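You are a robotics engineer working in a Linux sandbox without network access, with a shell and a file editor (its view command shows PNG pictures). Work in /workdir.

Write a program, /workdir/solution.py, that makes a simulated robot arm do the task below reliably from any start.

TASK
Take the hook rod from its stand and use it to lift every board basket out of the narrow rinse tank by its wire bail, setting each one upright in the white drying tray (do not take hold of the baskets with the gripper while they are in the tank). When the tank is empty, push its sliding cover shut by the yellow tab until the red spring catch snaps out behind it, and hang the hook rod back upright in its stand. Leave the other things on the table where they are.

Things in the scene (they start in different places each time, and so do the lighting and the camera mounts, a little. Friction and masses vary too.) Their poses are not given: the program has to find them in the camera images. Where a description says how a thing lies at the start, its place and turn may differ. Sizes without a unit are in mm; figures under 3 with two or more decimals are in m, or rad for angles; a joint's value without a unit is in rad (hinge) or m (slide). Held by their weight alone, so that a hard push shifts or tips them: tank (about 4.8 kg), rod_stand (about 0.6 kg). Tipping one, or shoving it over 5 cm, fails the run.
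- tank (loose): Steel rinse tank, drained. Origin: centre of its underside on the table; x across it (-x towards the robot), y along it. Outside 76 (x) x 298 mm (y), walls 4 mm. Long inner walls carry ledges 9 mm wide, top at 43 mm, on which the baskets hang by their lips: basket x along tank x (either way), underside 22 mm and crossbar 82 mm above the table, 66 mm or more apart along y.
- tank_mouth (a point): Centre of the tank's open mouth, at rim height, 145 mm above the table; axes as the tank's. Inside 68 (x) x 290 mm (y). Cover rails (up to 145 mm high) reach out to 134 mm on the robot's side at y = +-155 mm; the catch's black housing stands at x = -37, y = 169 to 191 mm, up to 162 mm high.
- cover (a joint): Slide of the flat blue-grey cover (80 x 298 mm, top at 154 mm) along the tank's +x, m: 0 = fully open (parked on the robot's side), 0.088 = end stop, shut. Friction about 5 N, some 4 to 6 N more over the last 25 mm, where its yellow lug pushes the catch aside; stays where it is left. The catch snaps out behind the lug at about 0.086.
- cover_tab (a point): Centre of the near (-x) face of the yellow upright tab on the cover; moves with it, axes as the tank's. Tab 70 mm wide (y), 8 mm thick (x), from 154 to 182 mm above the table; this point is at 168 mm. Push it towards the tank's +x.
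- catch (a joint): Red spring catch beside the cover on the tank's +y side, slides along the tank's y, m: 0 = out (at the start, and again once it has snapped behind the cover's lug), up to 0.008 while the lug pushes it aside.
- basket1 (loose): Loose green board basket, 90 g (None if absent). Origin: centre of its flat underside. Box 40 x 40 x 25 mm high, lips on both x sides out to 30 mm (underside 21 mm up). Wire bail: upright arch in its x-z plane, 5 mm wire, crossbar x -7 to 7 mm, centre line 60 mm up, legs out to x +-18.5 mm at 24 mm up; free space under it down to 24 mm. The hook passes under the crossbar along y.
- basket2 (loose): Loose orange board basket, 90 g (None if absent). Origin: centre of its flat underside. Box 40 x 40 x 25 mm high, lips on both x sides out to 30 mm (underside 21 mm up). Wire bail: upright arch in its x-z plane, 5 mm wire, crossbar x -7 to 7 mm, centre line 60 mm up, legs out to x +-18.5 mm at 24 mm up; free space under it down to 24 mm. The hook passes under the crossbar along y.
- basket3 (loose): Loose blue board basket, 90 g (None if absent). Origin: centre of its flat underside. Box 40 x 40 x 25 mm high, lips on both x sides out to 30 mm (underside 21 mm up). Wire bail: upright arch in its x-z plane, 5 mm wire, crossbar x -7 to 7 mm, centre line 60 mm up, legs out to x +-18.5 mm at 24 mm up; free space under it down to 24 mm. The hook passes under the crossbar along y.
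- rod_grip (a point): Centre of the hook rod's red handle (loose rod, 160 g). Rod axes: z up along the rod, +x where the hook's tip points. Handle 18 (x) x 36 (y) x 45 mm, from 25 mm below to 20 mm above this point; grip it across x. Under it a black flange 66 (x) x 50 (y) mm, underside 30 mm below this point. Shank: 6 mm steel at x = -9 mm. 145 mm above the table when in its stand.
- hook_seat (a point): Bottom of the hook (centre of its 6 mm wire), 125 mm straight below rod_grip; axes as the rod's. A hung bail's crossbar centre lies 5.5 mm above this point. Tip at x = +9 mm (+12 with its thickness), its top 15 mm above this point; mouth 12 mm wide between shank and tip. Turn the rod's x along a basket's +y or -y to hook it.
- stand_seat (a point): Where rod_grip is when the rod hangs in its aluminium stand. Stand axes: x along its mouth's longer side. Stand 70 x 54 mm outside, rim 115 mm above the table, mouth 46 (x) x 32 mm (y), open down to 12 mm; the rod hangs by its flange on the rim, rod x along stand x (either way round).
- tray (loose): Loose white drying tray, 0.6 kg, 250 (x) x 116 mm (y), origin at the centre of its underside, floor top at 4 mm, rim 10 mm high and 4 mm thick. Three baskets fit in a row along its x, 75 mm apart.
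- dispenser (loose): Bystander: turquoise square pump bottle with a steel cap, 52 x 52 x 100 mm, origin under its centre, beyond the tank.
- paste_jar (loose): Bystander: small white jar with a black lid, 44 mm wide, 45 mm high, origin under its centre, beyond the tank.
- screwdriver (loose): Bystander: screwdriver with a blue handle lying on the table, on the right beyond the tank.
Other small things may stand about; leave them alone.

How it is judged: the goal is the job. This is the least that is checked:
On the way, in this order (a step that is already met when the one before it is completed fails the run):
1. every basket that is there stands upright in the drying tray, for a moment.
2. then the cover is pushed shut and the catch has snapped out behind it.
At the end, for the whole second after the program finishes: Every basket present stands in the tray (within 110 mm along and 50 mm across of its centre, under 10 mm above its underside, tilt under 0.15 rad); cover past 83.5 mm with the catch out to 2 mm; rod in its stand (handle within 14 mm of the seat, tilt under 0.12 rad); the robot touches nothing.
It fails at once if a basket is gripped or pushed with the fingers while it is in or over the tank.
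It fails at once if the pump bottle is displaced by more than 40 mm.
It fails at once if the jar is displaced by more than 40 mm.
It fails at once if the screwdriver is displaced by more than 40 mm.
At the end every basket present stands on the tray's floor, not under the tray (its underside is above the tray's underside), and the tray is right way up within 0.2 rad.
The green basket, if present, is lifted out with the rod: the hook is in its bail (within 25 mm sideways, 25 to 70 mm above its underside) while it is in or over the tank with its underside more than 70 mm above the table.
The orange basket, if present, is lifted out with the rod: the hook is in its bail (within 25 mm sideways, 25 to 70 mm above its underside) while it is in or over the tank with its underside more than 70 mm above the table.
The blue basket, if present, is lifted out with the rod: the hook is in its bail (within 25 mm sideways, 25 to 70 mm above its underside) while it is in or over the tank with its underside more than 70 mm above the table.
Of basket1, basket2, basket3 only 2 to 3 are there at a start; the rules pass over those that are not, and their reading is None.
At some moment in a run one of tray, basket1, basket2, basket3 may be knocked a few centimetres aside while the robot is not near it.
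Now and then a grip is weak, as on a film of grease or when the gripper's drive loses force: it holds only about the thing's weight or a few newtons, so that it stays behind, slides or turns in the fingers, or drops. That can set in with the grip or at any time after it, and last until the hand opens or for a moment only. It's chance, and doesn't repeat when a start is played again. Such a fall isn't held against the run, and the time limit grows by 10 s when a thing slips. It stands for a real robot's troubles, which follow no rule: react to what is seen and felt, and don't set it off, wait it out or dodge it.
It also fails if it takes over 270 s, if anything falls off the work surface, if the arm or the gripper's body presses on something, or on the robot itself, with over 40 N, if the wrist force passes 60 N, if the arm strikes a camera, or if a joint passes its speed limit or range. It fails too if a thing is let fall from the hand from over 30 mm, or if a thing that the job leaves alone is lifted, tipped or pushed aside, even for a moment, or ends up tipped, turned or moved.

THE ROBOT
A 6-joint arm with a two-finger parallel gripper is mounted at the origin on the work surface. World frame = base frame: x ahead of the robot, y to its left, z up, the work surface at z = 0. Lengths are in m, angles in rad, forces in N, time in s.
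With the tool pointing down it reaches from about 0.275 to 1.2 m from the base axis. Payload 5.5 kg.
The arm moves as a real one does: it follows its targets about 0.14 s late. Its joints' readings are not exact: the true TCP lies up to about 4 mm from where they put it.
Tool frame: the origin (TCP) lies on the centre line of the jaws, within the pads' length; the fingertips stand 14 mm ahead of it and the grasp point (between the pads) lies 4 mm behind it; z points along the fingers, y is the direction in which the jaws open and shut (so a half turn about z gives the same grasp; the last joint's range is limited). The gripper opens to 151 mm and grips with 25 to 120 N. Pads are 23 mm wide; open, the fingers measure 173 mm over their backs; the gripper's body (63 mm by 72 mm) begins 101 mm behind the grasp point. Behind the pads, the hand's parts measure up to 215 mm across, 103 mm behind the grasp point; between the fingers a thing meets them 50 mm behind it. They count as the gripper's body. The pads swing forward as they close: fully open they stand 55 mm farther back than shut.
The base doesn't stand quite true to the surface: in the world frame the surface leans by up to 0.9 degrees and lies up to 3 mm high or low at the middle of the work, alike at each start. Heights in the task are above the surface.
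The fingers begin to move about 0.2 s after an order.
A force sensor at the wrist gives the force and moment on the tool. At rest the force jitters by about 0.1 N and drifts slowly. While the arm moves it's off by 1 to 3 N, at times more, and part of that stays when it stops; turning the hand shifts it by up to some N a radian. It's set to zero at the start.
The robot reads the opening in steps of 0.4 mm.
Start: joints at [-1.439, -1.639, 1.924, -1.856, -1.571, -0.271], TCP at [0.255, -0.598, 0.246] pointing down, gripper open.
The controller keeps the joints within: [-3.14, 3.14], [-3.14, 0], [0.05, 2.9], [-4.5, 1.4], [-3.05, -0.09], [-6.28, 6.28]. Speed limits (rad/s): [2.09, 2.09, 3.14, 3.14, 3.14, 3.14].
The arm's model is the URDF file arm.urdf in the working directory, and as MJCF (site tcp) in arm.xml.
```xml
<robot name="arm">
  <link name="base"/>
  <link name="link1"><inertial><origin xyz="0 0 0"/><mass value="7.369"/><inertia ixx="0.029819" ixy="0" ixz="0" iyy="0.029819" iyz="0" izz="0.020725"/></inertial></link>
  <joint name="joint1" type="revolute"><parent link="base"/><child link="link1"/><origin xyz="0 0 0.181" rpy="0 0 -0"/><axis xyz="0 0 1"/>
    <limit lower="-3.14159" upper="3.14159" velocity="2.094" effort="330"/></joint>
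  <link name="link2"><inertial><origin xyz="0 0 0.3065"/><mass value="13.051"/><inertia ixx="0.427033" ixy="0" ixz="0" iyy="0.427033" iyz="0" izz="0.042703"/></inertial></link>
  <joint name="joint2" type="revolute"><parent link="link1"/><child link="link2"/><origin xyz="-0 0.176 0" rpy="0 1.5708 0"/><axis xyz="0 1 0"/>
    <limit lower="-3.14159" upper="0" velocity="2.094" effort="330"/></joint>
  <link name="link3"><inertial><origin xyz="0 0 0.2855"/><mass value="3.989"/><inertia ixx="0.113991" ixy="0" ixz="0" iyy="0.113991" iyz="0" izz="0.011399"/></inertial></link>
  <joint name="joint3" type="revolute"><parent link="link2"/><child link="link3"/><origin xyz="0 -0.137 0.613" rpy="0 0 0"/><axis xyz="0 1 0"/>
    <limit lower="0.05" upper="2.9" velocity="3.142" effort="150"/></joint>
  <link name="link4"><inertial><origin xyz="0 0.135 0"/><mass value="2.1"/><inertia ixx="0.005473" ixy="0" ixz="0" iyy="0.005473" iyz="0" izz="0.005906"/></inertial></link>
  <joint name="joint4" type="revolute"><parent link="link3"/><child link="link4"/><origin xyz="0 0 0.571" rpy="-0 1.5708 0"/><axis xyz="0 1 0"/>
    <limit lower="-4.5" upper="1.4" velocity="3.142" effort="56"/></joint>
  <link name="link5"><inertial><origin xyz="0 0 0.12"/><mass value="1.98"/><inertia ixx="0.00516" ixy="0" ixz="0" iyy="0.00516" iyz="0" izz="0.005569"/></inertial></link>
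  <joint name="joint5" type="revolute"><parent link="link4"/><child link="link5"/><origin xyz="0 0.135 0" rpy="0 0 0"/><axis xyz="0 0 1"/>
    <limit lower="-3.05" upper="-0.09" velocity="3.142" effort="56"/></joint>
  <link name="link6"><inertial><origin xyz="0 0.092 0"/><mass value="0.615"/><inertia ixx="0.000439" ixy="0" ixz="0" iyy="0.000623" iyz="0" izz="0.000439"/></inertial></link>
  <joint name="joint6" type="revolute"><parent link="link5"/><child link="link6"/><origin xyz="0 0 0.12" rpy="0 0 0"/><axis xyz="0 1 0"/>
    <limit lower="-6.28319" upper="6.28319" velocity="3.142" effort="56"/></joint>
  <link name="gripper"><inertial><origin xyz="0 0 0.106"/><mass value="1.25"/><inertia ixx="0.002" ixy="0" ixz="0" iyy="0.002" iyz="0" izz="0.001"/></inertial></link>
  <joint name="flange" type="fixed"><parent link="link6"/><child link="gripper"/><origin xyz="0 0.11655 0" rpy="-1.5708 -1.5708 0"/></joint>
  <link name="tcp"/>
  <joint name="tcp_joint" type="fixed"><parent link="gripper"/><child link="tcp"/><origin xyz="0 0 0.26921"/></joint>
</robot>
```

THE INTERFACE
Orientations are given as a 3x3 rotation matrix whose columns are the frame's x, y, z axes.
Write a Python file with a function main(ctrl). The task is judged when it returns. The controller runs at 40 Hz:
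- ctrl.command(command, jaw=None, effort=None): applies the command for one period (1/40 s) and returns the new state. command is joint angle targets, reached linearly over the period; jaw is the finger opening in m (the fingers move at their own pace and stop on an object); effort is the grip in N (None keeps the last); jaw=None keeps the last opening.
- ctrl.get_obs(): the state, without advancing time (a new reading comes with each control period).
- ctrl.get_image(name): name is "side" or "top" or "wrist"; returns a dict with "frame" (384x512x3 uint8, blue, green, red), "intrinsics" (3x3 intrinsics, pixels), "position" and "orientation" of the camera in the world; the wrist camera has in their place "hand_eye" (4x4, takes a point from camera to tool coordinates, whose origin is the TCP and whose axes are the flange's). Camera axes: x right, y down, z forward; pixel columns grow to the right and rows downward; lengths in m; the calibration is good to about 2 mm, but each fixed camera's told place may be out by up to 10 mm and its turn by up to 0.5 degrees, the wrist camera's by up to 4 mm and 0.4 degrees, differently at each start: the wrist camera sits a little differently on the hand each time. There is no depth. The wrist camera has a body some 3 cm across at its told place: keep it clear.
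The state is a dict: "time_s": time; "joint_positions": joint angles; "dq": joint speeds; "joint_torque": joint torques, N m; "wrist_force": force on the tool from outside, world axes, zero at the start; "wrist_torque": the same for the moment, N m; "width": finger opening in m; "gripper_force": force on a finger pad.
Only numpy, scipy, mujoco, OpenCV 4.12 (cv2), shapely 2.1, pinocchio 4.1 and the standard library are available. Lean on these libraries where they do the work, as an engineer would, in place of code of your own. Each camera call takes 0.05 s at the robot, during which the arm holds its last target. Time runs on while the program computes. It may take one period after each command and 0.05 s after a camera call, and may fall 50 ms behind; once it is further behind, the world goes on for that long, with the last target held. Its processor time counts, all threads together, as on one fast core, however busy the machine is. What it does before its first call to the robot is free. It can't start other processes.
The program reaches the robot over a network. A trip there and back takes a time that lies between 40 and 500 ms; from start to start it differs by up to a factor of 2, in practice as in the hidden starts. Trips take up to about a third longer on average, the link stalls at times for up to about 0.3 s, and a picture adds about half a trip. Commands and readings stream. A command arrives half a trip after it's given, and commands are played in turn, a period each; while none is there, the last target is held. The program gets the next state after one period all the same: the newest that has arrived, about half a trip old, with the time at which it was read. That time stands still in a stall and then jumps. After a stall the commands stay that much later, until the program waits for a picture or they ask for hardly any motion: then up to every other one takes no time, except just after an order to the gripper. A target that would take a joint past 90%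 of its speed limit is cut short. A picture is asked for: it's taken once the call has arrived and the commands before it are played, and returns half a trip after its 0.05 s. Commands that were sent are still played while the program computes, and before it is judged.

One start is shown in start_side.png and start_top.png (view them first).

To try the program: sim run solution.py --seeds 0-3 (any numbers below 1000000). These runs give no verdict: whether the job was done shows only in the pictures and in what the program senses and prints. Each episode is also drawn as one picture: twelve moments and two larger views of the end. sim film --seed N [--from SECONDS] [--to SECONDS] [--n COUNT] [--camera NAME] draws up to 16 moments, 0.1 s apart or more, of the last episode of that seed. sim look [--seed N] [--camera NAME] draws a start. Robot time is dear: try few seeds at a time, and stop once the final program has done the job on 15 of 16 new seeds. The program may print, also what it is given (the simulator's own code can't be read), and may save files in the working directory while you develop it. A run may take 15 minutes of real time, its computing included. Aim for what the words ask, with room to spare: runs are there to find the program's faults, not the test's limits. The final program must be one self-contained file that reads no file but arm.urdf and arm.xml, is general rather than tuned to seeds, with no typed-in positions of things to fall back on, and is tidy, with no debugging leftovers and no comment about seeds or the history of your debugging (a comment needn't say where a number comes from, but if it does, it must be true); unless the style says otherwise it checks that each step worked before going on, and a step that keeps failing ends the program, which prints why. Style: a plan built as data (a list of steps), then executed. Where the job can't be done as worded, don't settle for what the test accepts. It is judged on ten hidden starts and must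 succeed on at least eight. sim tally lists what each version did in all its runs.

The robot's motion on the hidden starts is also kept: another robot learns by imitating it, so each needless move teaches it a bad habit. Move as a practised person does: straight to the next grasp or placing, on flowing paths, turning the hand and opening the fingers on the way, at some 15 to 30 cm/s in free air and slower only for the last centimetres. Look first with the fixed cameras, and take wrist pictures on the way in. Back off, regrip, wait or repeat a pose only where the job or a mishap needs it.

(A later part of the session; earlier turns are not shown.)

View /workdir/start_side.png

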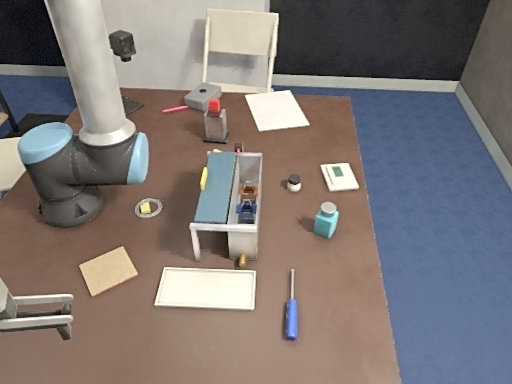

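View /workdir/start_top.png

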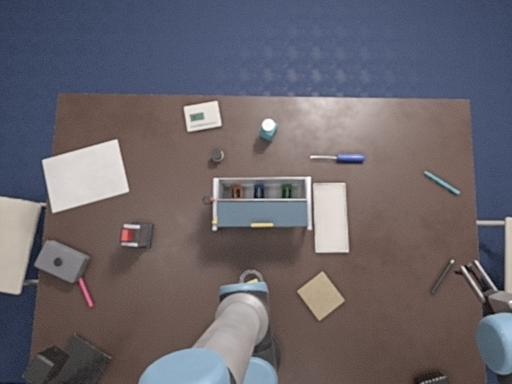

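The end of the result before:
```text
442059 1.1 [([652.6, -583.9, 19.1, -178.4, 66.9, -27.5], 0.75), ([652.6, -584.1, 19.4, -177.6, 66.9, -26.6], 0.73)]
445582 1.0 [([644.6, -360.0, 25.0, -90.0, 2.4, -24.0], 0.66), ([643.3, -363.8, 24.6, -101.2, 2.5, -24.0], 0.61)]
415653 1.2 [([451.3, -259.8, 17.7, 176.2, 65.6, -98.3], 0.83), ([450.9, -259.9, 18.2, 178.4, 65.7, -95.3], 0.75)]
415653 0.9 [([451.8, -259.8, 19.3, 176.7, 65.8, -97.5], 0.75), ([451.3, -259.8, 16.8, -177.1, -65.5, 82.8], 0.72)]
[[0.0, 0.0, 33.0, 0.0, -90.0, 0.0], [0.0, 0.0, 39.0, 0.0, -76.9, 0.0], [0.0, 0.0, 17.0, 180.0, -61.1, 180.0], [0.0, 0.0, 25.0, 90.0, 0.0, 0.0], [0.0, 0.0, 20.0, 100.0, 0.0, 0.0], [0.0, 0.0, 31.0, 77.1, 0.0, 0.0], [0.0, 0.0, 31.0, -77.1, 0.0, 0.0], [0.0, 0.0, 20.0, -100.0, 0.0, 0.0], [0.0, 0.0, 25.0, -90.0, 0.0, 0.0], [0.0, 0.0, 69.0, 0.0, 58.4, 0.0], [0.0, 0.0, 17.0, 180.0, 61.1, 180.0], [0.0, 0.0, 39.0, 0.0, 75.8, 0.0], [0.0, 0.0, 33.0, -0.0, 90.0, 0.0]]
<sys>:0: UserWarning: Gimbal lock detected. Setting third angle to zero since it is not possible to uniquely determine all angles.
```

```bash
cd /workdir; sed -n '/^class Arm/,/^    def find_fallen_rod/p' solution.py | grep -v '^\s*$' | sed -n '75,600p'
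```

```text
                return False
        return True
    def move(self, *legs, limit=22.0, adjust=lambda T: T):
        """Follow the legs. A push beyond the limit takes the arm back to just before it met it."""
        poses = self.path(legs)
        for i, T in enumerate(poses):
            self.target = adjust(T)
            self.joints = self.inverse(self.target, self.joints)
            self.tick()
            push = np.linalg.norm(self.state["wrist_force"])
            if push > limit:
                self.move(Leg(poses[max(0, i - 16)], NEAR), limit=np.inf)
                raise Mishap(f"met an unexpected push of {push:.0f} N")
            if self.jaw == 0 and (self.empty or self.guard_grip and self.weak):
                self.brake(poses[i:])
                raise Mishap("the grip has given way")
    def brake(self, poses):
        """Come to rest along the next few poses of a path."""
        for k in (1, 2, 3, 3, 4, 4, 4):
            self.target = poses[min(k, len(poses) - 1)]
            self.joints = self.inverse(self.target, self.joints)
            self.tick()
    def wrist_view(self):
        """A wrist picture, and the tool's pose when it was taken: a moment before the newest reading."""
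        self.hold(0.125)
        shot = self.ctrl.get_image("wrist")
        self.state = self.ctrl.get_obs()
        tool = self.forward(self.state["joint_positions"] - 0.07 * self.state["dq"])
        return View(shot, tool @ shot["hand_eye"], [(hand_shape(self.state["width"]), tool)]), tool
    def fixed_view(self, name):
        shot = self.ctrl.get_image(name)
        camera = np.eye(4)
        camera[:3, :3], camera[:3, 3] = shot["orientation"], shot["position"]
        return View(shot, camera)
# ---------------------------------------------------------------------------- the job
Step = namedtuple("Step", "name action args", defaults=((),))
WORK_AREA, WORK_REACH = pose((0.55, 0, 0)), (0.30, 0.60)
FLAT = (0.01, 0.01, 0, 0, 0, 0.1)  # freedoms of a thing that stands on a known surface
HALF_TURN = np.arange(-6, 6) * np.pi / 12
POINT_DOWN = np.diag([1.0, -1, -1, 1])
def show(T):
    return np.r_[T[:3, 3] * 1000, Rotation.from_matrix(T[:3, :3]).as_euler("xyz", degrees=True)].round(1).tolist()
class Job:
    """What is known of the scene, and the steps that act on it."""
    def __init__(self, ctrl):
        self.arm = Arm(ctrl)
        self.tank = self.tray = self.stand = None
        self.rod = None       # the rod's pose while it is not held
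        self.fallen_near = None  # where the rod was last, if it has fallen
        self.grip = None      # the rod's pose in the tool while it is held
        self.profile = None   # how the handle looked when that pose was measured
        self.loose = False    # the grip has given way, so the rod must be taken anew
        self.baskets = {}     # colour: pose
        self.carried = None   # colour of the basket on the hook
        self.level = 0.0      # the table's height as the wrist camera sees it
        self.slide = 0.0      # of the cover
        self.shut = self.done = False
        self.tray_doubt = None  # None until the last look from above
    def say(self, *text):
        print(f"{self.arm.state['time_s']:6.1f} s ", *text)
    def in_tank(self, basket):
        return np.all(np.abs(apply(inv(self.tank), basket[:3, 3])[:2]) < (0.034, 0.145))
    def in_tray(self, basket):
        """Whether the basket stands on the tray's floor, clear of its rim."""
        corners = footprint(inv(self.tray) @ basket, (-0.02, 0.02), (-0.02, 0.02))
        return box(-0.1235, -0.0565, 0.1235, 0.0565).contains(corners)
    def placed(self):
        return [c for c, basket in self.baskets.items() if c != self.carried and self.in_tray(basket)]
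    def on_table(self, T):
        return pose((*T[:2, 3], self.level), yaw_of(T))
    # ---- looking
    def survey(self):
        """Find the tank, its baskets, the tray and the rod with the top camera."""
        view = self.arm.fixed_view("top")
        cover, _ = next(view.find("cover", (0.08, 0.298), 0.154, WORK_AREA, WORK_REACH, np.arange(-5, 6) * 0.12, 0.006))
        cover = view.search(COVER, cover @ pose((-TAB_FACE - 0.04, 0, 0)),
                            twists(x=(-0.008, 0.008, 0.002), y=(-0.018, 0.018, 0.003), yaw=(-0.08, 0.08, 0.02)), gap=1)
        cover, tank_found = view.fit(COVER, cover, FLAT, (2, 1.5))
        self.tank = view.search(TANK_RIM, cover, twists(x=(-0.02, 0, 0.002)), [(COVER, cover)], gap=1)
        self.slide = (inv(self.tank) @ cover)[0, 3]
        self.tray, tray_found = self.find_tray(view, WORK_AREA, WORK_REACH)
        rod_found = self.survey_rod(view)
        self.see_tank_baskets(view, refine=False)
        self.say("tank", show(self.tank), round(tank_found, 2), self.slide, "tray", show(self.tray), tray_found, "rod", show(self.rod), rod_found)
        for name, found in (("tank", tank_found), ("tray", tray_found), ("rod", rod_found), ("baskets", len(self.baskets))):
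            if found < 0.35:
                self.tank = None
                raise Mishap(f"the top camera does not show the {name}")
    def find_tray(self, view, around, reach):
        """Of the white patches of its size in a fixed camera's picture, the one with the tray's outline."""
        fits = []
        for guess, contrast in islice(view.find("white", (0.25, 0.116), 0.01, around, reach, HALF_TURN, 0.008), 5):
            guess = view.search(TRAY, guess, twists(x=(-0.016, 0.016, 0.004), y=(-0.012, 0.012, 0.004),
                                                    yaw=(-0.16, 0.16, 0.04)), most=50)
            fits.append((*view.fit(TRAY, guess, FLAT, (3, 2, 1.5)), contrast))
        tray, found, _ = max(fits, key=lambda fit: fit[1] ** 2 * fit[2])
        return facing(tray, 0.0), found
    def survey_rod(self, view):
        fits = []
        for guess, contrast in islice(view.find("red", (0.026, 0.026), 0.16, WORK_AREA, WORK_REACH, [0], 0.004), 3):
            guess, _ = next(view.find("red", (0.02, 0.036), 0.16, guess, (0.008, 0.008), HALF_TURN, 0.002))
            fits.append((*view.fit(HANDLE, at_height(guess, HANDLE_HEIGHT), FLAT, (2, 1.5)), contrast))
        self.rod, found, _ = max(fits, key=lambda fit: fit[1] * fit[2])
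        return found
    def look(self):
        """A wrist picture. If the rod has moved in the hand, its new grip is measured."""
        view, tool = self.arm.wrist_view()
        if self.grip is None:
            return view
        if self.arm.empty:
            raise Mishap("the rod is not in the hand")
        profile = self.handle_profile(view, tool)
        match = cv2.matchTemplate(profile, self.profile[14:-14], cv2.TM_CCOEFF_NORMED)
        shift = (np.argmax(match) - 14) / 2
        self.say("  in hand", shift, round(float(match.max()), 2), round(self.arm.state["gripper_force"]))
        if abs(shift) >= SLIP_PIXELS or match.max() < 0.3:
            rod, found = self.find_in_hand(view, tool @ self.grip)
            self.say("  SLIP", found, show(inv(tool @ self.grip) @ rod))
            self.say("the rod has slipped in the hand")
            self.grip, self.loose = inv(tool) @ rod, True
            self.profile = self.handle_profile(view, tool)
        self.loose |= self.arm.weak
        view.screens.append((ROD, tool @ self.grip))
        return view
    def handle_profile(self, view, tool):
        """Edge strength down a strip of the picture along the handle, in half pixels."""
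        column, row = view.project((tool @ self.grip)[:3, 3])
        strip = sample(view.image, np.dstack(np.meshgrid(column + np.arange(-5, 6), row + np.arange(-55, 60, 0.5)))).mean(axis=1)
        return np.tanh(np.abs(strip[4:] - strip[:-4]).mean(axis=1, keepdims=True) / 20)
    def find_in_hand(self, view, expected):
        """The rod's pose after it has slid or turned between the pads."""
        across_x = abs(self.grip[1, 0]) > 0.7
        side, turn = ("y", "roll") if across_x else ("x", "pitch")
        wide = twists(z=(-0.036, 0.009, 0.003), **{side: (-0.012, 0.012, 0.002), turn: (-0.48, 0.48, 0.04)})
        fine = twists(z=(-0.004, 0.004, 0.001), **{side: (-0.003, 0.003, 0.001), turn: (-0.1, 0.1, 0.0125)})
        rod = view.search(ROD, view.search(ROD, expected, wide, most=90), fine)
        return view.fit(ROD, rod, (0.002, 0.002, 0.003, 0.03 * across_x, 0.03 * (not across_x), 0), (2.5, 1.5))
    def find_cover(self, view, along):
        """The cover's frame, which is the tank's when the cover is fully open, near where it should be."""
        guess = self.on_table(self.tank) @ pose((self.slide, 0, 0))
        cover = view.search(COVER, guess, twists(x=(*along, 0.002), y=(-0.024, 0.024, 0.003), yaw=(-0.03, 0.03, 0.015)), most=60)
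        cover, found = view.fit(COVER, cover, (0.005, 0.005, 0.0015, 0.002, 0.002, 0.03), (4, 3, 2, 1.5))
        self.say("  cover", show(cover), round(found, 2))
        if found < 0.45:
            raise Mishap("the wrist camera does not show the cover")
        return cover
    def see_tank(self, view):
        """Measure the tank and the slide of its open cover."""
        cover = self.find_cover(view, (-0.026, 0.026))
        screens = [(COVER, cover)]
        tank = view.search(TANK_RIM, cover, twists(x=(-0.025, 0.004, 0.001), y=(-0.006, 0.006, 0.002),
                                                   yaw=(-0.024, 0.024, 0.008)), screens)
        tank, found = view.fit(TANK_RIM, tank, (0.003, 0.003, 0.001, 0.002, 0.001, 0.02), (3, 2, 1.5), screens)
        if found < 0.45:
            raise Mishap("the wrist camera does not show the tank")
        cover, _ = view.fit(COVER, tank @ pose(((inv(tank) @ cover)[0, 3], 0, 0)), (0.003, 0, 0, 0, 0, 0))
        self.slide = (inv(tank) @ cover)[0, 3]
        tank, _ = view.fit(Shape(RIM + cover_boxes(self.slide), spacing=6.0), tank,
                           (0.002, 0.002, 0.001, 0.002, 0.001, 0.01), (2, 1.5))
        rim = tank @ pose((0.036, 0, 0.145))
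        self.tank = along_sight(rim, view.origin, (rim[2, 3] + self.level + 0.145) / 2) @ inv(rim) @ tank
        self.say("  tank", show(self.tank), round(found, 2), round(self.slide * 1000, 1))
    def see_tank_baskets(self, view, refine=True):
        """Note where along the tank the baskets hang; returns their colours."""
        seen = []
        for colour, shape in BASKETS.items():
            basket, contrast = next(view.find(colour, (0.05, 0.04), 0.025, self.tank @ pose((0, 0, LEDGE)),
                                              (0, 0.125), [0], 0.002))
            if contrast > 2:
                self.say("   ", colour, round(contrast, 1))
            if contrast > PRESENT:
                basket = self.tank @ pose((0, (inv(self.tank) @ basket)[1, 3], LEDGE))
                if refine:
                    basket, found = view.fit(shape, basket, (0.0015, 0.005, 0, 0, 0, 0.03), screens=[(TANK_WALLS, self.tank)])
                    self.say("   ", colour, show(inv(self.tank) @ basket), round(found, 2))
                self.baskets[colour] = basket
                seen.append(colour)
        return seen
    def find_standing(self, view, colour, around, reach=(0.085, 0.07)):
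        """A basket that stands near a guess, perhaps partly hidden: its pose and how well it fits."""
        guess, contrast = next(view.find(colour, (0.058, 0.04), 0.025, around, reach, HALF_TURN, 0.003))
        best = (guess, 0.0)
        for start in (guess, pose(guess[:3, 3], yaw_of(around)), guess @ pose(yaw=np.pi / 2)):
            if contrast > 6 and best[1] < 0.85:
                start = view.search(BASKETS[colour], start, twists(x=(-0.018, 0.018, 0.002), y=(-0.01, 0.01, 0.002),
                                                                   yaw=(-0.36, 0.36, 0.12)), most=50)
                fit = view.fit(BASKETS[colour], start, (0.005, 0.005, 0.002, 0.06, 0.06, 0.2), (3, 2, 1.5, 1.5))
                best = max(best, fit, key=lambda fit: fit[1])
        self.say("   ", colour, "standing", show(inv(self.tray) @ best[0]), round(contrast, 1), round(best[1], 2))
        return best
    def see_standing(self, view, colour):
        basket, found = self.find_standing(view, colour, self.baskets[colour])
        if found > 0.5:
            self.baskets[colour] = basket
        return found > 0.5
    def find_hanging(self, view, colour):
        """A basket that swings on the hook: its pose, its colour's contrast there and how well it fits."""
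        seat = self.arm.tool @ self.grip @ pose((0, 0, -HOOK_DROP))
        guess = pose(seat[:3, 3] - (0, 0, HANG), yaw_of(seat) + np.pi / 2)
        _, contrast = next(view.find(colour, (0.058, 0.04), 0.025, guess, (0.008, 0.014), [0], 0.002))
        swings = twists(x=(-0.006, 0.006, 0.002), y=(-0.018, 0.018, 0.002), yaw=(-0.3, 0.3, 0.1))
        swings[:, 3] = swings[:, 1] / 0.06
        basket, found = view.fit(BASKETS[colour], view.search(BASKETS[colour], guess, swings, most=60),
                                 (0.005, 0.005, 0.002, 0.05, 0.05, 0.2), (3, 2, 1.5))
        self.say("   ", colour, "hanging", show(inv(guess) @ basket), round(contrast, 1), round(found, 2))
        return basket, contrast, found
    def see_tray(self, view):
        """Note where the tray and the baskets in it are now; returns the colours seen there."""
        guess, tank = self.on_table(self.tray), [(TANK_WALLS, self.tank)]
        tray = view.search(TRAY, guess, twists(x=(-0.09, 0.09, 0.005), y=(-0.09, 0.09, 0.005),
                                               yaw=(-0.32, 0.32, 0.08)), tank, gap=2.5, most=50)
        tray, found = view.fit(TRAY, tray, (0.01, 0.01, 0.0007, 0, 0, 0.1), (8, 4, 2, 1.5), tank)
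        self.say("  tray", show(tray), round(found, 2))
        if found < 0.5:
            self.move_tray(self.find_tray(self.arm.fixed_view("top"), guess, (0.15, 0.15))[0])
            raise Mishap("the tray is not where it was")
        self.move_tray(tray)
        return [c for c in self.placed() if self.see_standing(view, c)]
    def move_tray(self, tray):
        for colour in self.placed():
            self.baskets[colour] = tray @ inv(self.tray) @ self.baskets[colour]
        self.tray = tray
    # ---- moving
    def rod_leg(self, rod, speed=FAST, blend=0.0):
        return Leg(rod @ inv(self.grip), speed, blend)
    def hook_leg(self, seat, speed=FAST, blend=0.0):
        return self.rod_leg(seat @ pose((0, 0, HOOK_DROP)), speed, blend)
    def seat_for(self, frame):
        """A hook pose at a frame's origin, with the tip along its y and the camera on its +x side."""
        return frame @ pose(yaw=-np.sign(self.grip[1, 0]) * np.pi / 2)
    def beside_tray(self):
        """Above the tray's edge nearest the tank, from where the camera sees all of it."""
        side = np.sign(apply(inv(self.tray), self.tank[:3, 3])[1])
        return self.hook_leg(at_height(self.seat_for(self.tray @ pose((-0.01, 0.065 * side, 0))), CLEAR + 0.02))
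    def travel(self, leg):
        """Go to a pose up in the clear; first straight up, if a mishap has left the hand low."""
< truncated lines 237-253 >
...asket = self.baskets[colour]
        frame = facing(pose(apply(basket, (0, 0, 0.06)) - (0, 0, 0.06), yaw_of(basket)), 0.0)  # upright under its crossbar
        others = [T for c, T in self.baskets.items() if c != colour]
        seats = [self.seat_for(frame), self.seat_for(frame @ pose(yaw=np.pi))]
        return next((seat for seat in seats if self.hook_has_room(seat, others)), seats[0])
    def next_slot(self):
        """Along the tray's x, where the next basket belongs: the row is filled from the far end."""
        return ((len(self.baskets) - 1) / 2 - len(self.placed())) * SLOT_PITCH
    def free_seat(self):
        """Where the hook sets down the next basket: in its slot, or as near to that as there is room."""
        others = [T for c, T in self.baskets.items() if c != self.carried]
        taken = [footprint(T, (-0.03, 0.03), (-0.02, 0.02)) for T in others]
        slot = self.next_slot()
        places = product(np.arange(-0.096, 0.097, 0.002), np.arange(-0.024, 0.025, 0.008), (0, np.pi / 2, -np.pi / 2))
        for x, y, yaw in sorted(places, key=lambda p: np.hypot(p[0] - slot, p[1]) + 0.1 * abs(p[2])):
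            frame = self.tray @ pose((x, y, TRAY_FLOOR), yaw)
            outline = footprint(frame, (-0.03, 0.03), (-0.02, 0.02))
            if all(outline.distance(other) > 0.004 for other in taken) and self.hook_has_room(self.seat_for(frame), others):
                return self.seat_for(frame)
        raise Mishap("there is no room left in the tray")
    # ---- steps
    def grasp(self, rod):
        """The tool pose that grips a hanging rod; of the two, that which leans less towards the base."""
        heading = yaw_of(self.arm.target) if self.loose and abs(rod[0, 0]) > 0.5 else 0.0
        return facing(pose(rod[:3, 3], yaw_of(rod) + np.pi / 2), heading) @ pose(pitch=LEAN) @ POINT_DOWN
    def see_hung_rod(self):
        """Measure the rod in its stand from just above; returns where it was seen from."""
        view = self.look()
        rod, _ = next(view.find("red", (0.018, 0.04), 0.015, self.rod, (0.03, 0.03), HALF_TURN, 0.0015))
        rod = view.search(HANDLE, rod, twists(x=(-0.004, 0.004, 0.001), y=(-0.012, 0.012, 0.0015), yaw=(-0.25, 0.25, 0.05)))
        rod, found = view.fit(HANDLE, rod, (0.005, 0.005, 0.004, 0.002, 0.002, 0.1), (4, 3, 2, 1.5))
        self.say("  rod", show(rod), round(found, 2))
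        if found < 0.5:
            self.fallen_near = None if self.stand is None else self.rod[:3, 3]
            raise Mishap("the rod is not in its stand")
        self.rod = pose(rod[:3, 3], yaw_of(rod))
        return view.origin
    def close_hand(self):
        arm = self.arm
        arm.jaw = 0.0
        arm.hold(1.2, until=lambda: arm.state["gripper_force"] > 0.7 * LIGHT_GRIP)
        if arm.weak or arm.empty:
            raise Mishap("the fingers have no hold on the rod")
        arm.guard_grip = True
    def take_rod(self):
        arm = self.arm
        arm.jaw, arm.effort = OPENING, LIGHT_GRIP
        arm.hold(0.6 * (arm.state["width"] < 0.03), until=lambda: arm.state["width"] > 0.03)
        self.travel(Leg(at_height(self.grasp(self.rod), HANDLE_HEIGHT + 0.08)))
        eye = self.see_hung_rod()
        grasp = self.grasp(self.rod)
        arm.move(Leg(pose((0, 0, 0.03)) @ grasp, NEAR, 0.02), Leg(pose((0, 0, 0.001)) @ grasp, 0.1))
        self.close_hand()
        closed_at = arm.target
        self.grip, self.loose, self.profile = inv(closed_at) @ self.rod, False, None
        arm.move(Leg(pose((0, 0, CLEAR + HOOK_DROP - HANDLE_HEIGHT)) @ closed_at, 0.22), limit=30)
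        lifted, tool = arm.wrist_view()
        self.see_empty_stand(lifted, [(ROD, tool @ self.grip)])
        self.rod = along_sight(self.rod, eye, self.level + HANDLE_HEIGHT)  # the stand's rim gives the better depth
        self.measure_grip(lifted, tool, tool @ inv(closed_at) @ self.rod)
    def see_empty_stand(self, view, screens):
        under = self.rod @ pose((0, 0, -HANDLE_HEIGHT)) if self.stand is None else self.stand
        near = twists(x=(-0.012, 0.012, 0.002), y=(-0.012, 0.012, 0.002), yaw=(-0.2, 0.2, 0.1))
        fits = [view.fit(STAND, view.search(STAND, under @ pose(yaw=yaw), near, screens),
                         (0.005, 0.005, 0.004, 0, 0, 0.1), (4, 2.5, 1.5, 1.5), screens) for yaw in (0, np.pi / 2)]
        stand, found = max(fits, key=lambda fit: fit[1])
        self.say("  stand", show(stand), round(found, 2))
        stand = stand if found > 0.5 else under
        self.stand = pose(stand[:3, 3], yaw_of(stand))
        self.level = self.stand[2, 3]
    def measure_grip(self, view, tool, expected):
        """With the rod just lifted: how it sits in the hand, and which way its tip points."""
        rod = view.search(HANDLE, expected, twists(x=(-0.008, 0.008, 0.001), yaw=(-0.04, 0.04, 0.02)))
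        rod, found = view.fit(HANDLE, rod, (0.002, 0.001, 0.0002, 0.001, 0.003, 0.03), (3, 2, 1.5))
        self.say("  grip", show(inv(expected) @ rod), round(found, 2))
        if found < 0.55 or abs((inv(expected) @ rod)[1, 3]) > 0.002:
            slid, _ = self.find_in_hand(view, rod)
            self.say("  SLIP?", show(inv(expected) @ slid))
            if np.linalg.norm((inv(expected) @ slid)[1:3, 3]) > 0.004:
                rod, self.loose = slid, True
        def shank_contrast(T):
            pixels = view.project(apply(T, [[-0.009, 0, z] for z in np.linspace(-0.107, -0.087, 10)]))
            return view.contrast(pixels, np.tile([1.0, 0], (10, 1)), np.float32([EITHER] * 10), 4)[1].mean()
        self.say("  shank", shank_contrast(rod), shank_contrast(rod @ pose(yaw=np.pi)))
        self.grip = inv(tool) @ max(rod, rod @ pose(yaw=np.pi), key=shank_contrast)
        self.profile = self.handle_profile(view, tool)
        if self.loose:
            raise Mishap("the rod has slipped in the hand")
    def lift_basket(self, colour):
        """Hook a basket and carry it to above the tray."""
        for _ in range(2):
            approach = self.seat_at(colour)
            self.travel(self.hook_leg(at_height(approach @ pose((-STANDOFF, 0, 0)), CLEAR)))
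            view = self.look()
            if self.loose:
                raise Mishap("the grip does not hold")
            if self.in_tank(self.baskets[colour]):
                self.see_tank(view)
                seen = colour in self.see_tank_baskets(view)
            else:
                seen = self.see_standing(view, colour)
            if not seen:
                self.find_basket(view, colour)
                raise Mishap(f"the {colour} basket is not where it was")
            seat = self.seat_at(colour)
            if np.linalg.norm(turn_between(approach, seat)) < 0.5:
                break
        self.carried = colour
        past = 0.0005 if self.in_tank(seat) else 0.004  # a basket that may stand askew is felt for with the shank
        above_slot = self.seat_for(self.tray @ pose((max(0.0, self.next_slot()), 0, 0)))
        self.arm.move(self.hook_leg(at_height(seat @ pose((-STANDOFF, 0, 0)), CLEAR - 0.03), NEAR, 0.018),
                      self.hook_leg(seat @ pose((-STANDOFF, 0, PASS + 0.015)), 0.2, 0.012),
                      self.hook_leg(seat @ pose((-STANDOFF, 0, PASS)), SLOW, 0.002),
                      self.hook_leg(seat @ pose((past, 0, PASS)), SLOW, 0.001),
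                      self.hook_leg(seat @ pose((past, 0, HANG + 0.008)), SLOW, 0.005),
                      self.hook_leg(at_height(seat, CLEAR + HANG), 0.2, 0.035),
                      self.hook_leg(at_height(above_slot, CLEAR + HANG), CARRY))
    def find_basket(self, view, colour):
        """Look for a basket that has gone missing: on the hook, in and around the tray, then in the tank."""
        hanging = self.find_hanging(view, colour)[2]
        basket, standing = self.find_standing(view, colour, self.tray, (0.22, 0.17))
        if hanging > max(standing, 0.55):
            self.carried = colour
        elif standing > 0.5:
            self.baskets[colour] = basket
        elif colour not in self.see_tank_baskets(self.arm.fixed_view("top"), refine=False):
            self.tray_doubt = True
    def set_down(self, colour):
        """Stand the carried basket in the tray, draw the hook out of its bail and check the tray."""
        above_slot = at_height(self.seat_for(self.tray @ pose((max(0.0, self.next_slot()), 0, 0))), CLEAR + HANG)
        if not np.allclose(self.hook_leg(above_slot).tool, self.arm.target, atol=0.01):
            self.travel(self.hook_leg(above_slot))
        view = self.look()
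        basket, contrast, found = self.find_hanging(view, colour)
        if contrast < 8 and found < 0.55:
            self.carried = None
            raise Mishap(f"the {colour} basket is not on the hook")
        view.screens.append((BASKETS[colour], basket))
        self.see_tray(view)
        seat, placed_before = self.free_seat(), len(self.placed())
        self.arm.move(self.hook_leg(seat @ pose((0, 0, HANG + 0.085)), 0.24, 0.04),
                      self.hook_leg(seat @ pose((0, 0, HANG + 0.012)), NEAR, 0.012),
                      self.hook_leg(seat @ pose((0, 0, PASS)), SLOW, 0.003),
                      self.hook_leg(seat @ pose((-STANDOFF, 0, PASS)), SLOW, 0.003),
                      self.hook_leg(seat @ pose((-STANDOFF, 0, 0.11)), NEAR, 0.035), self.beside_tray())
        self.carried, self.baskets[colour] = None, seat @ pose(yaw=np.pi / 2)
        view = self.look()
        if colour not in self.see_tray(view):
            self.find_basket(view, colour)
            raise Mishap(f"the {colour} basket does not stand where it was put")
        if self.loose:
            raise Mishap("the grip does not hold")
        if len(self.placed()) <= placed_before:
            raise Mishap("a basket does not stand clear of the tray's rim")
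    def shut_cover(self):
        """Push the tab with the shank while the flange bears down on it, so that the tank stays put."""
        arm = self.arm
        heading = self.seat_for(pose(yaw=np.pi / 2))
        tip_ahead = heading[0, 0]
        tilt = np.arctan2(0.023 + 0.009 * tip_ahead, 0.08)  # keeps the hook off the tank's wall
        from_notch = pose(pitch=tilt) @ pose((0.009 * tip_ahead - 0.003, 0, 0.030 + 0.008 * np.sin(tilt))) @ heading
        def notch_leg(slide, lift, speed=FAST, blend=0.0, y=0.015):
            return self.rod_leg(self.tank @ pose((TAB_FACE + slide, y, TAB_TOP + lift)) @ from_notch, speed, blend)
        def bear_down(T):
            if (T[:3, 3] - press_from) @ self.tank[:3, 0] < 0:
                return T
            z, force = arm.target[2, 3], arm.state["wrist_force"][2]
            if force < PRESS[0]:
                z = np.clip(arm.tool[2, 3] - 0.0022, z - 0.0004, z)
            return at_height(T, z + 0.0001 * (force > PRESS[1]))
        self.travel(notch_leg(self.slide - 0.016, 0.11))
        view = self.look()
        self.tank = self.find_cover(view, (-0.016, 0.016)) @ pose((-self.slide, 0, 0))
        if self.slide < 0.03 and self.see_tank_baskets(view):
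            raise Mishap("the tank is not empty")
        if self.loose:
            raise Mishap("the grip does not hold")
        start = self.slide
        arm.effort = FIRM_GRIP
        press_from = notch_leg(start + 0.002, 0).tool[:3, 3]
        try:
            arm.move(notch_leg(start - 0.016, 0.002, 0.22, 0.012), notch_leg(max(0.04, start - 0.01), 0.002, SLOW, 0.003),
                     notch_leg(COVER_TRAVEL + 0.0022, 0.002, 0.035), limit=50, adjust=bear_down)
            arm.hold(0.1)
            self.say("  notch", apply(inv(self.tank), (arm.tool @ self.grip @ inv(from_notch))[:3, 3]), arm.state["wrist_force"])
        finally:
            self.slide = apply(inv(self.tank), (arm.target @ self.grip @ inv(from_notch))[:3, 3])[0] - TAB_FACE
        arm.move(notch_leg(self.slide - 0.016, 0.012, 0.08, 0.006), notch_leg(self.slide - 0.022, 0.12, y=0.075), limit=55)
        arm.effort = LIGHT_GRIP
        self.see_catch(self.look())
        if not self.shut:
            raise Mishap("the catch has not snapped out")
    def see_catch(self, view):
        """Measure the cover against the nose of the catch, which stands fixed along the tank's x."""
        cover = self.find_cover(view, (-0.06, 0.02))
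        middle, cell = np.array([-0.08, 0.159]), 0.0005
        red = view.colour_map("red", cover @ pose((*middle, 0.153)), (0.06, 0.009), cell)
        rows, columns = np.nonzero(red > max(25, 0.35 * red.max()))
        if len(rows) < 20:
            raise Mishap("the wrist camera does not show the catch")
        nose_x = middle[0] + (np.median(columns) - red.shape[1] // 2) * cell
        nose_tip = middle[1] + (np.percentile(rows, 2) - red.shape[0] // 2) * cell
        self.slide = CATCH_X - nose_x
        self.tank = cover @ pose((-self.slide, 0, 0))
        self.shut = self.slide > 0.084 and nose_tip < 0.1585
        self.say("  catch", show(self.tank), self.slide, nose_tip, red.max())
    def seated(self, lift):
        """The rod over its stand, that way round which the hand reaches best: leaning away from the base."""
        def effort(rod):
            tool, outward = rod @ inv(self.grip), rod[:2, 3] / np.linalg.norm(rod[:2, 3])
            turn = turn_between(pointing_down(self.arm.target), pointing_down(tool))
            return np.linalg.norm(turn) + 12 * (tool[:2, 2] @ outward) * np.linalg.norm(tool[:2, 2]) ** 2
        return min((self.stand @ pose((0, 0, HANDLE_HEIGHT + lift), yaw) for yaw in (0, np.pi)), key=effort)
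    def hang_rod(self):
        arm = self.arm
        self.travel(self.rod_leg(self.seated(CLEAR + HOOK_DROP - HANDLE_HEIGHT)))
        view = self.look()
        stand = view.search(STAND, self.stand, twists(x=(-0.014, 0.014, 0.002), y=(-0.014, 0.014, 0.002), yaw=(-0.1, 0.1, 0.05)))
        stand, found = view.fit(STAND, stand, (0.005, 0.005, 0.002, 0, 0, 0.05))
        self.say("  stand", show(stand), round(found, 2))
        if found > 0.6:
            self.stand = stand
        if self.shut and not self.loose and not self.tray_looks_right():
            raise Mishap("the tray does not look as it was left")
        self.rod = self.seated(0)
        arm.move(self.rod_leg(self.seated(0.115), NEAR, 0.03), self.rod_leg(self.seated(0.014), NEAR, 0.008),
                 self.rod_leg(self.seated(0.005 if self.loose else 0.0), 0.04), limit=30)
        self.grip, arm.jaw = None, OPENING
        arm.hold(1.0, until=lambda: arm.state["width"] > (0.05 if self.loose else 0.03))
        arm.move(Leg(pose((0, 0, 0.08)) @ arm.target, 0.2), limit=35)
        if self.work_left():
            return
        if self.loose:
            self.travel(Leg(at_height(self.grasp(self.rod), HANDLE_HEIGHT + 0.08)))
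        hung = self.rod
        self.see_hung_rod()
        self.say("  hung", show(inv(hung) @ self.rod))
        if np.linalg.norm((self.rod - hung)[:3, 3]) > 0.011:
            raise Mishap("the rod does not hang in the middle of its stand")
        self.done = True
    def find_fallen_rod(self):
```

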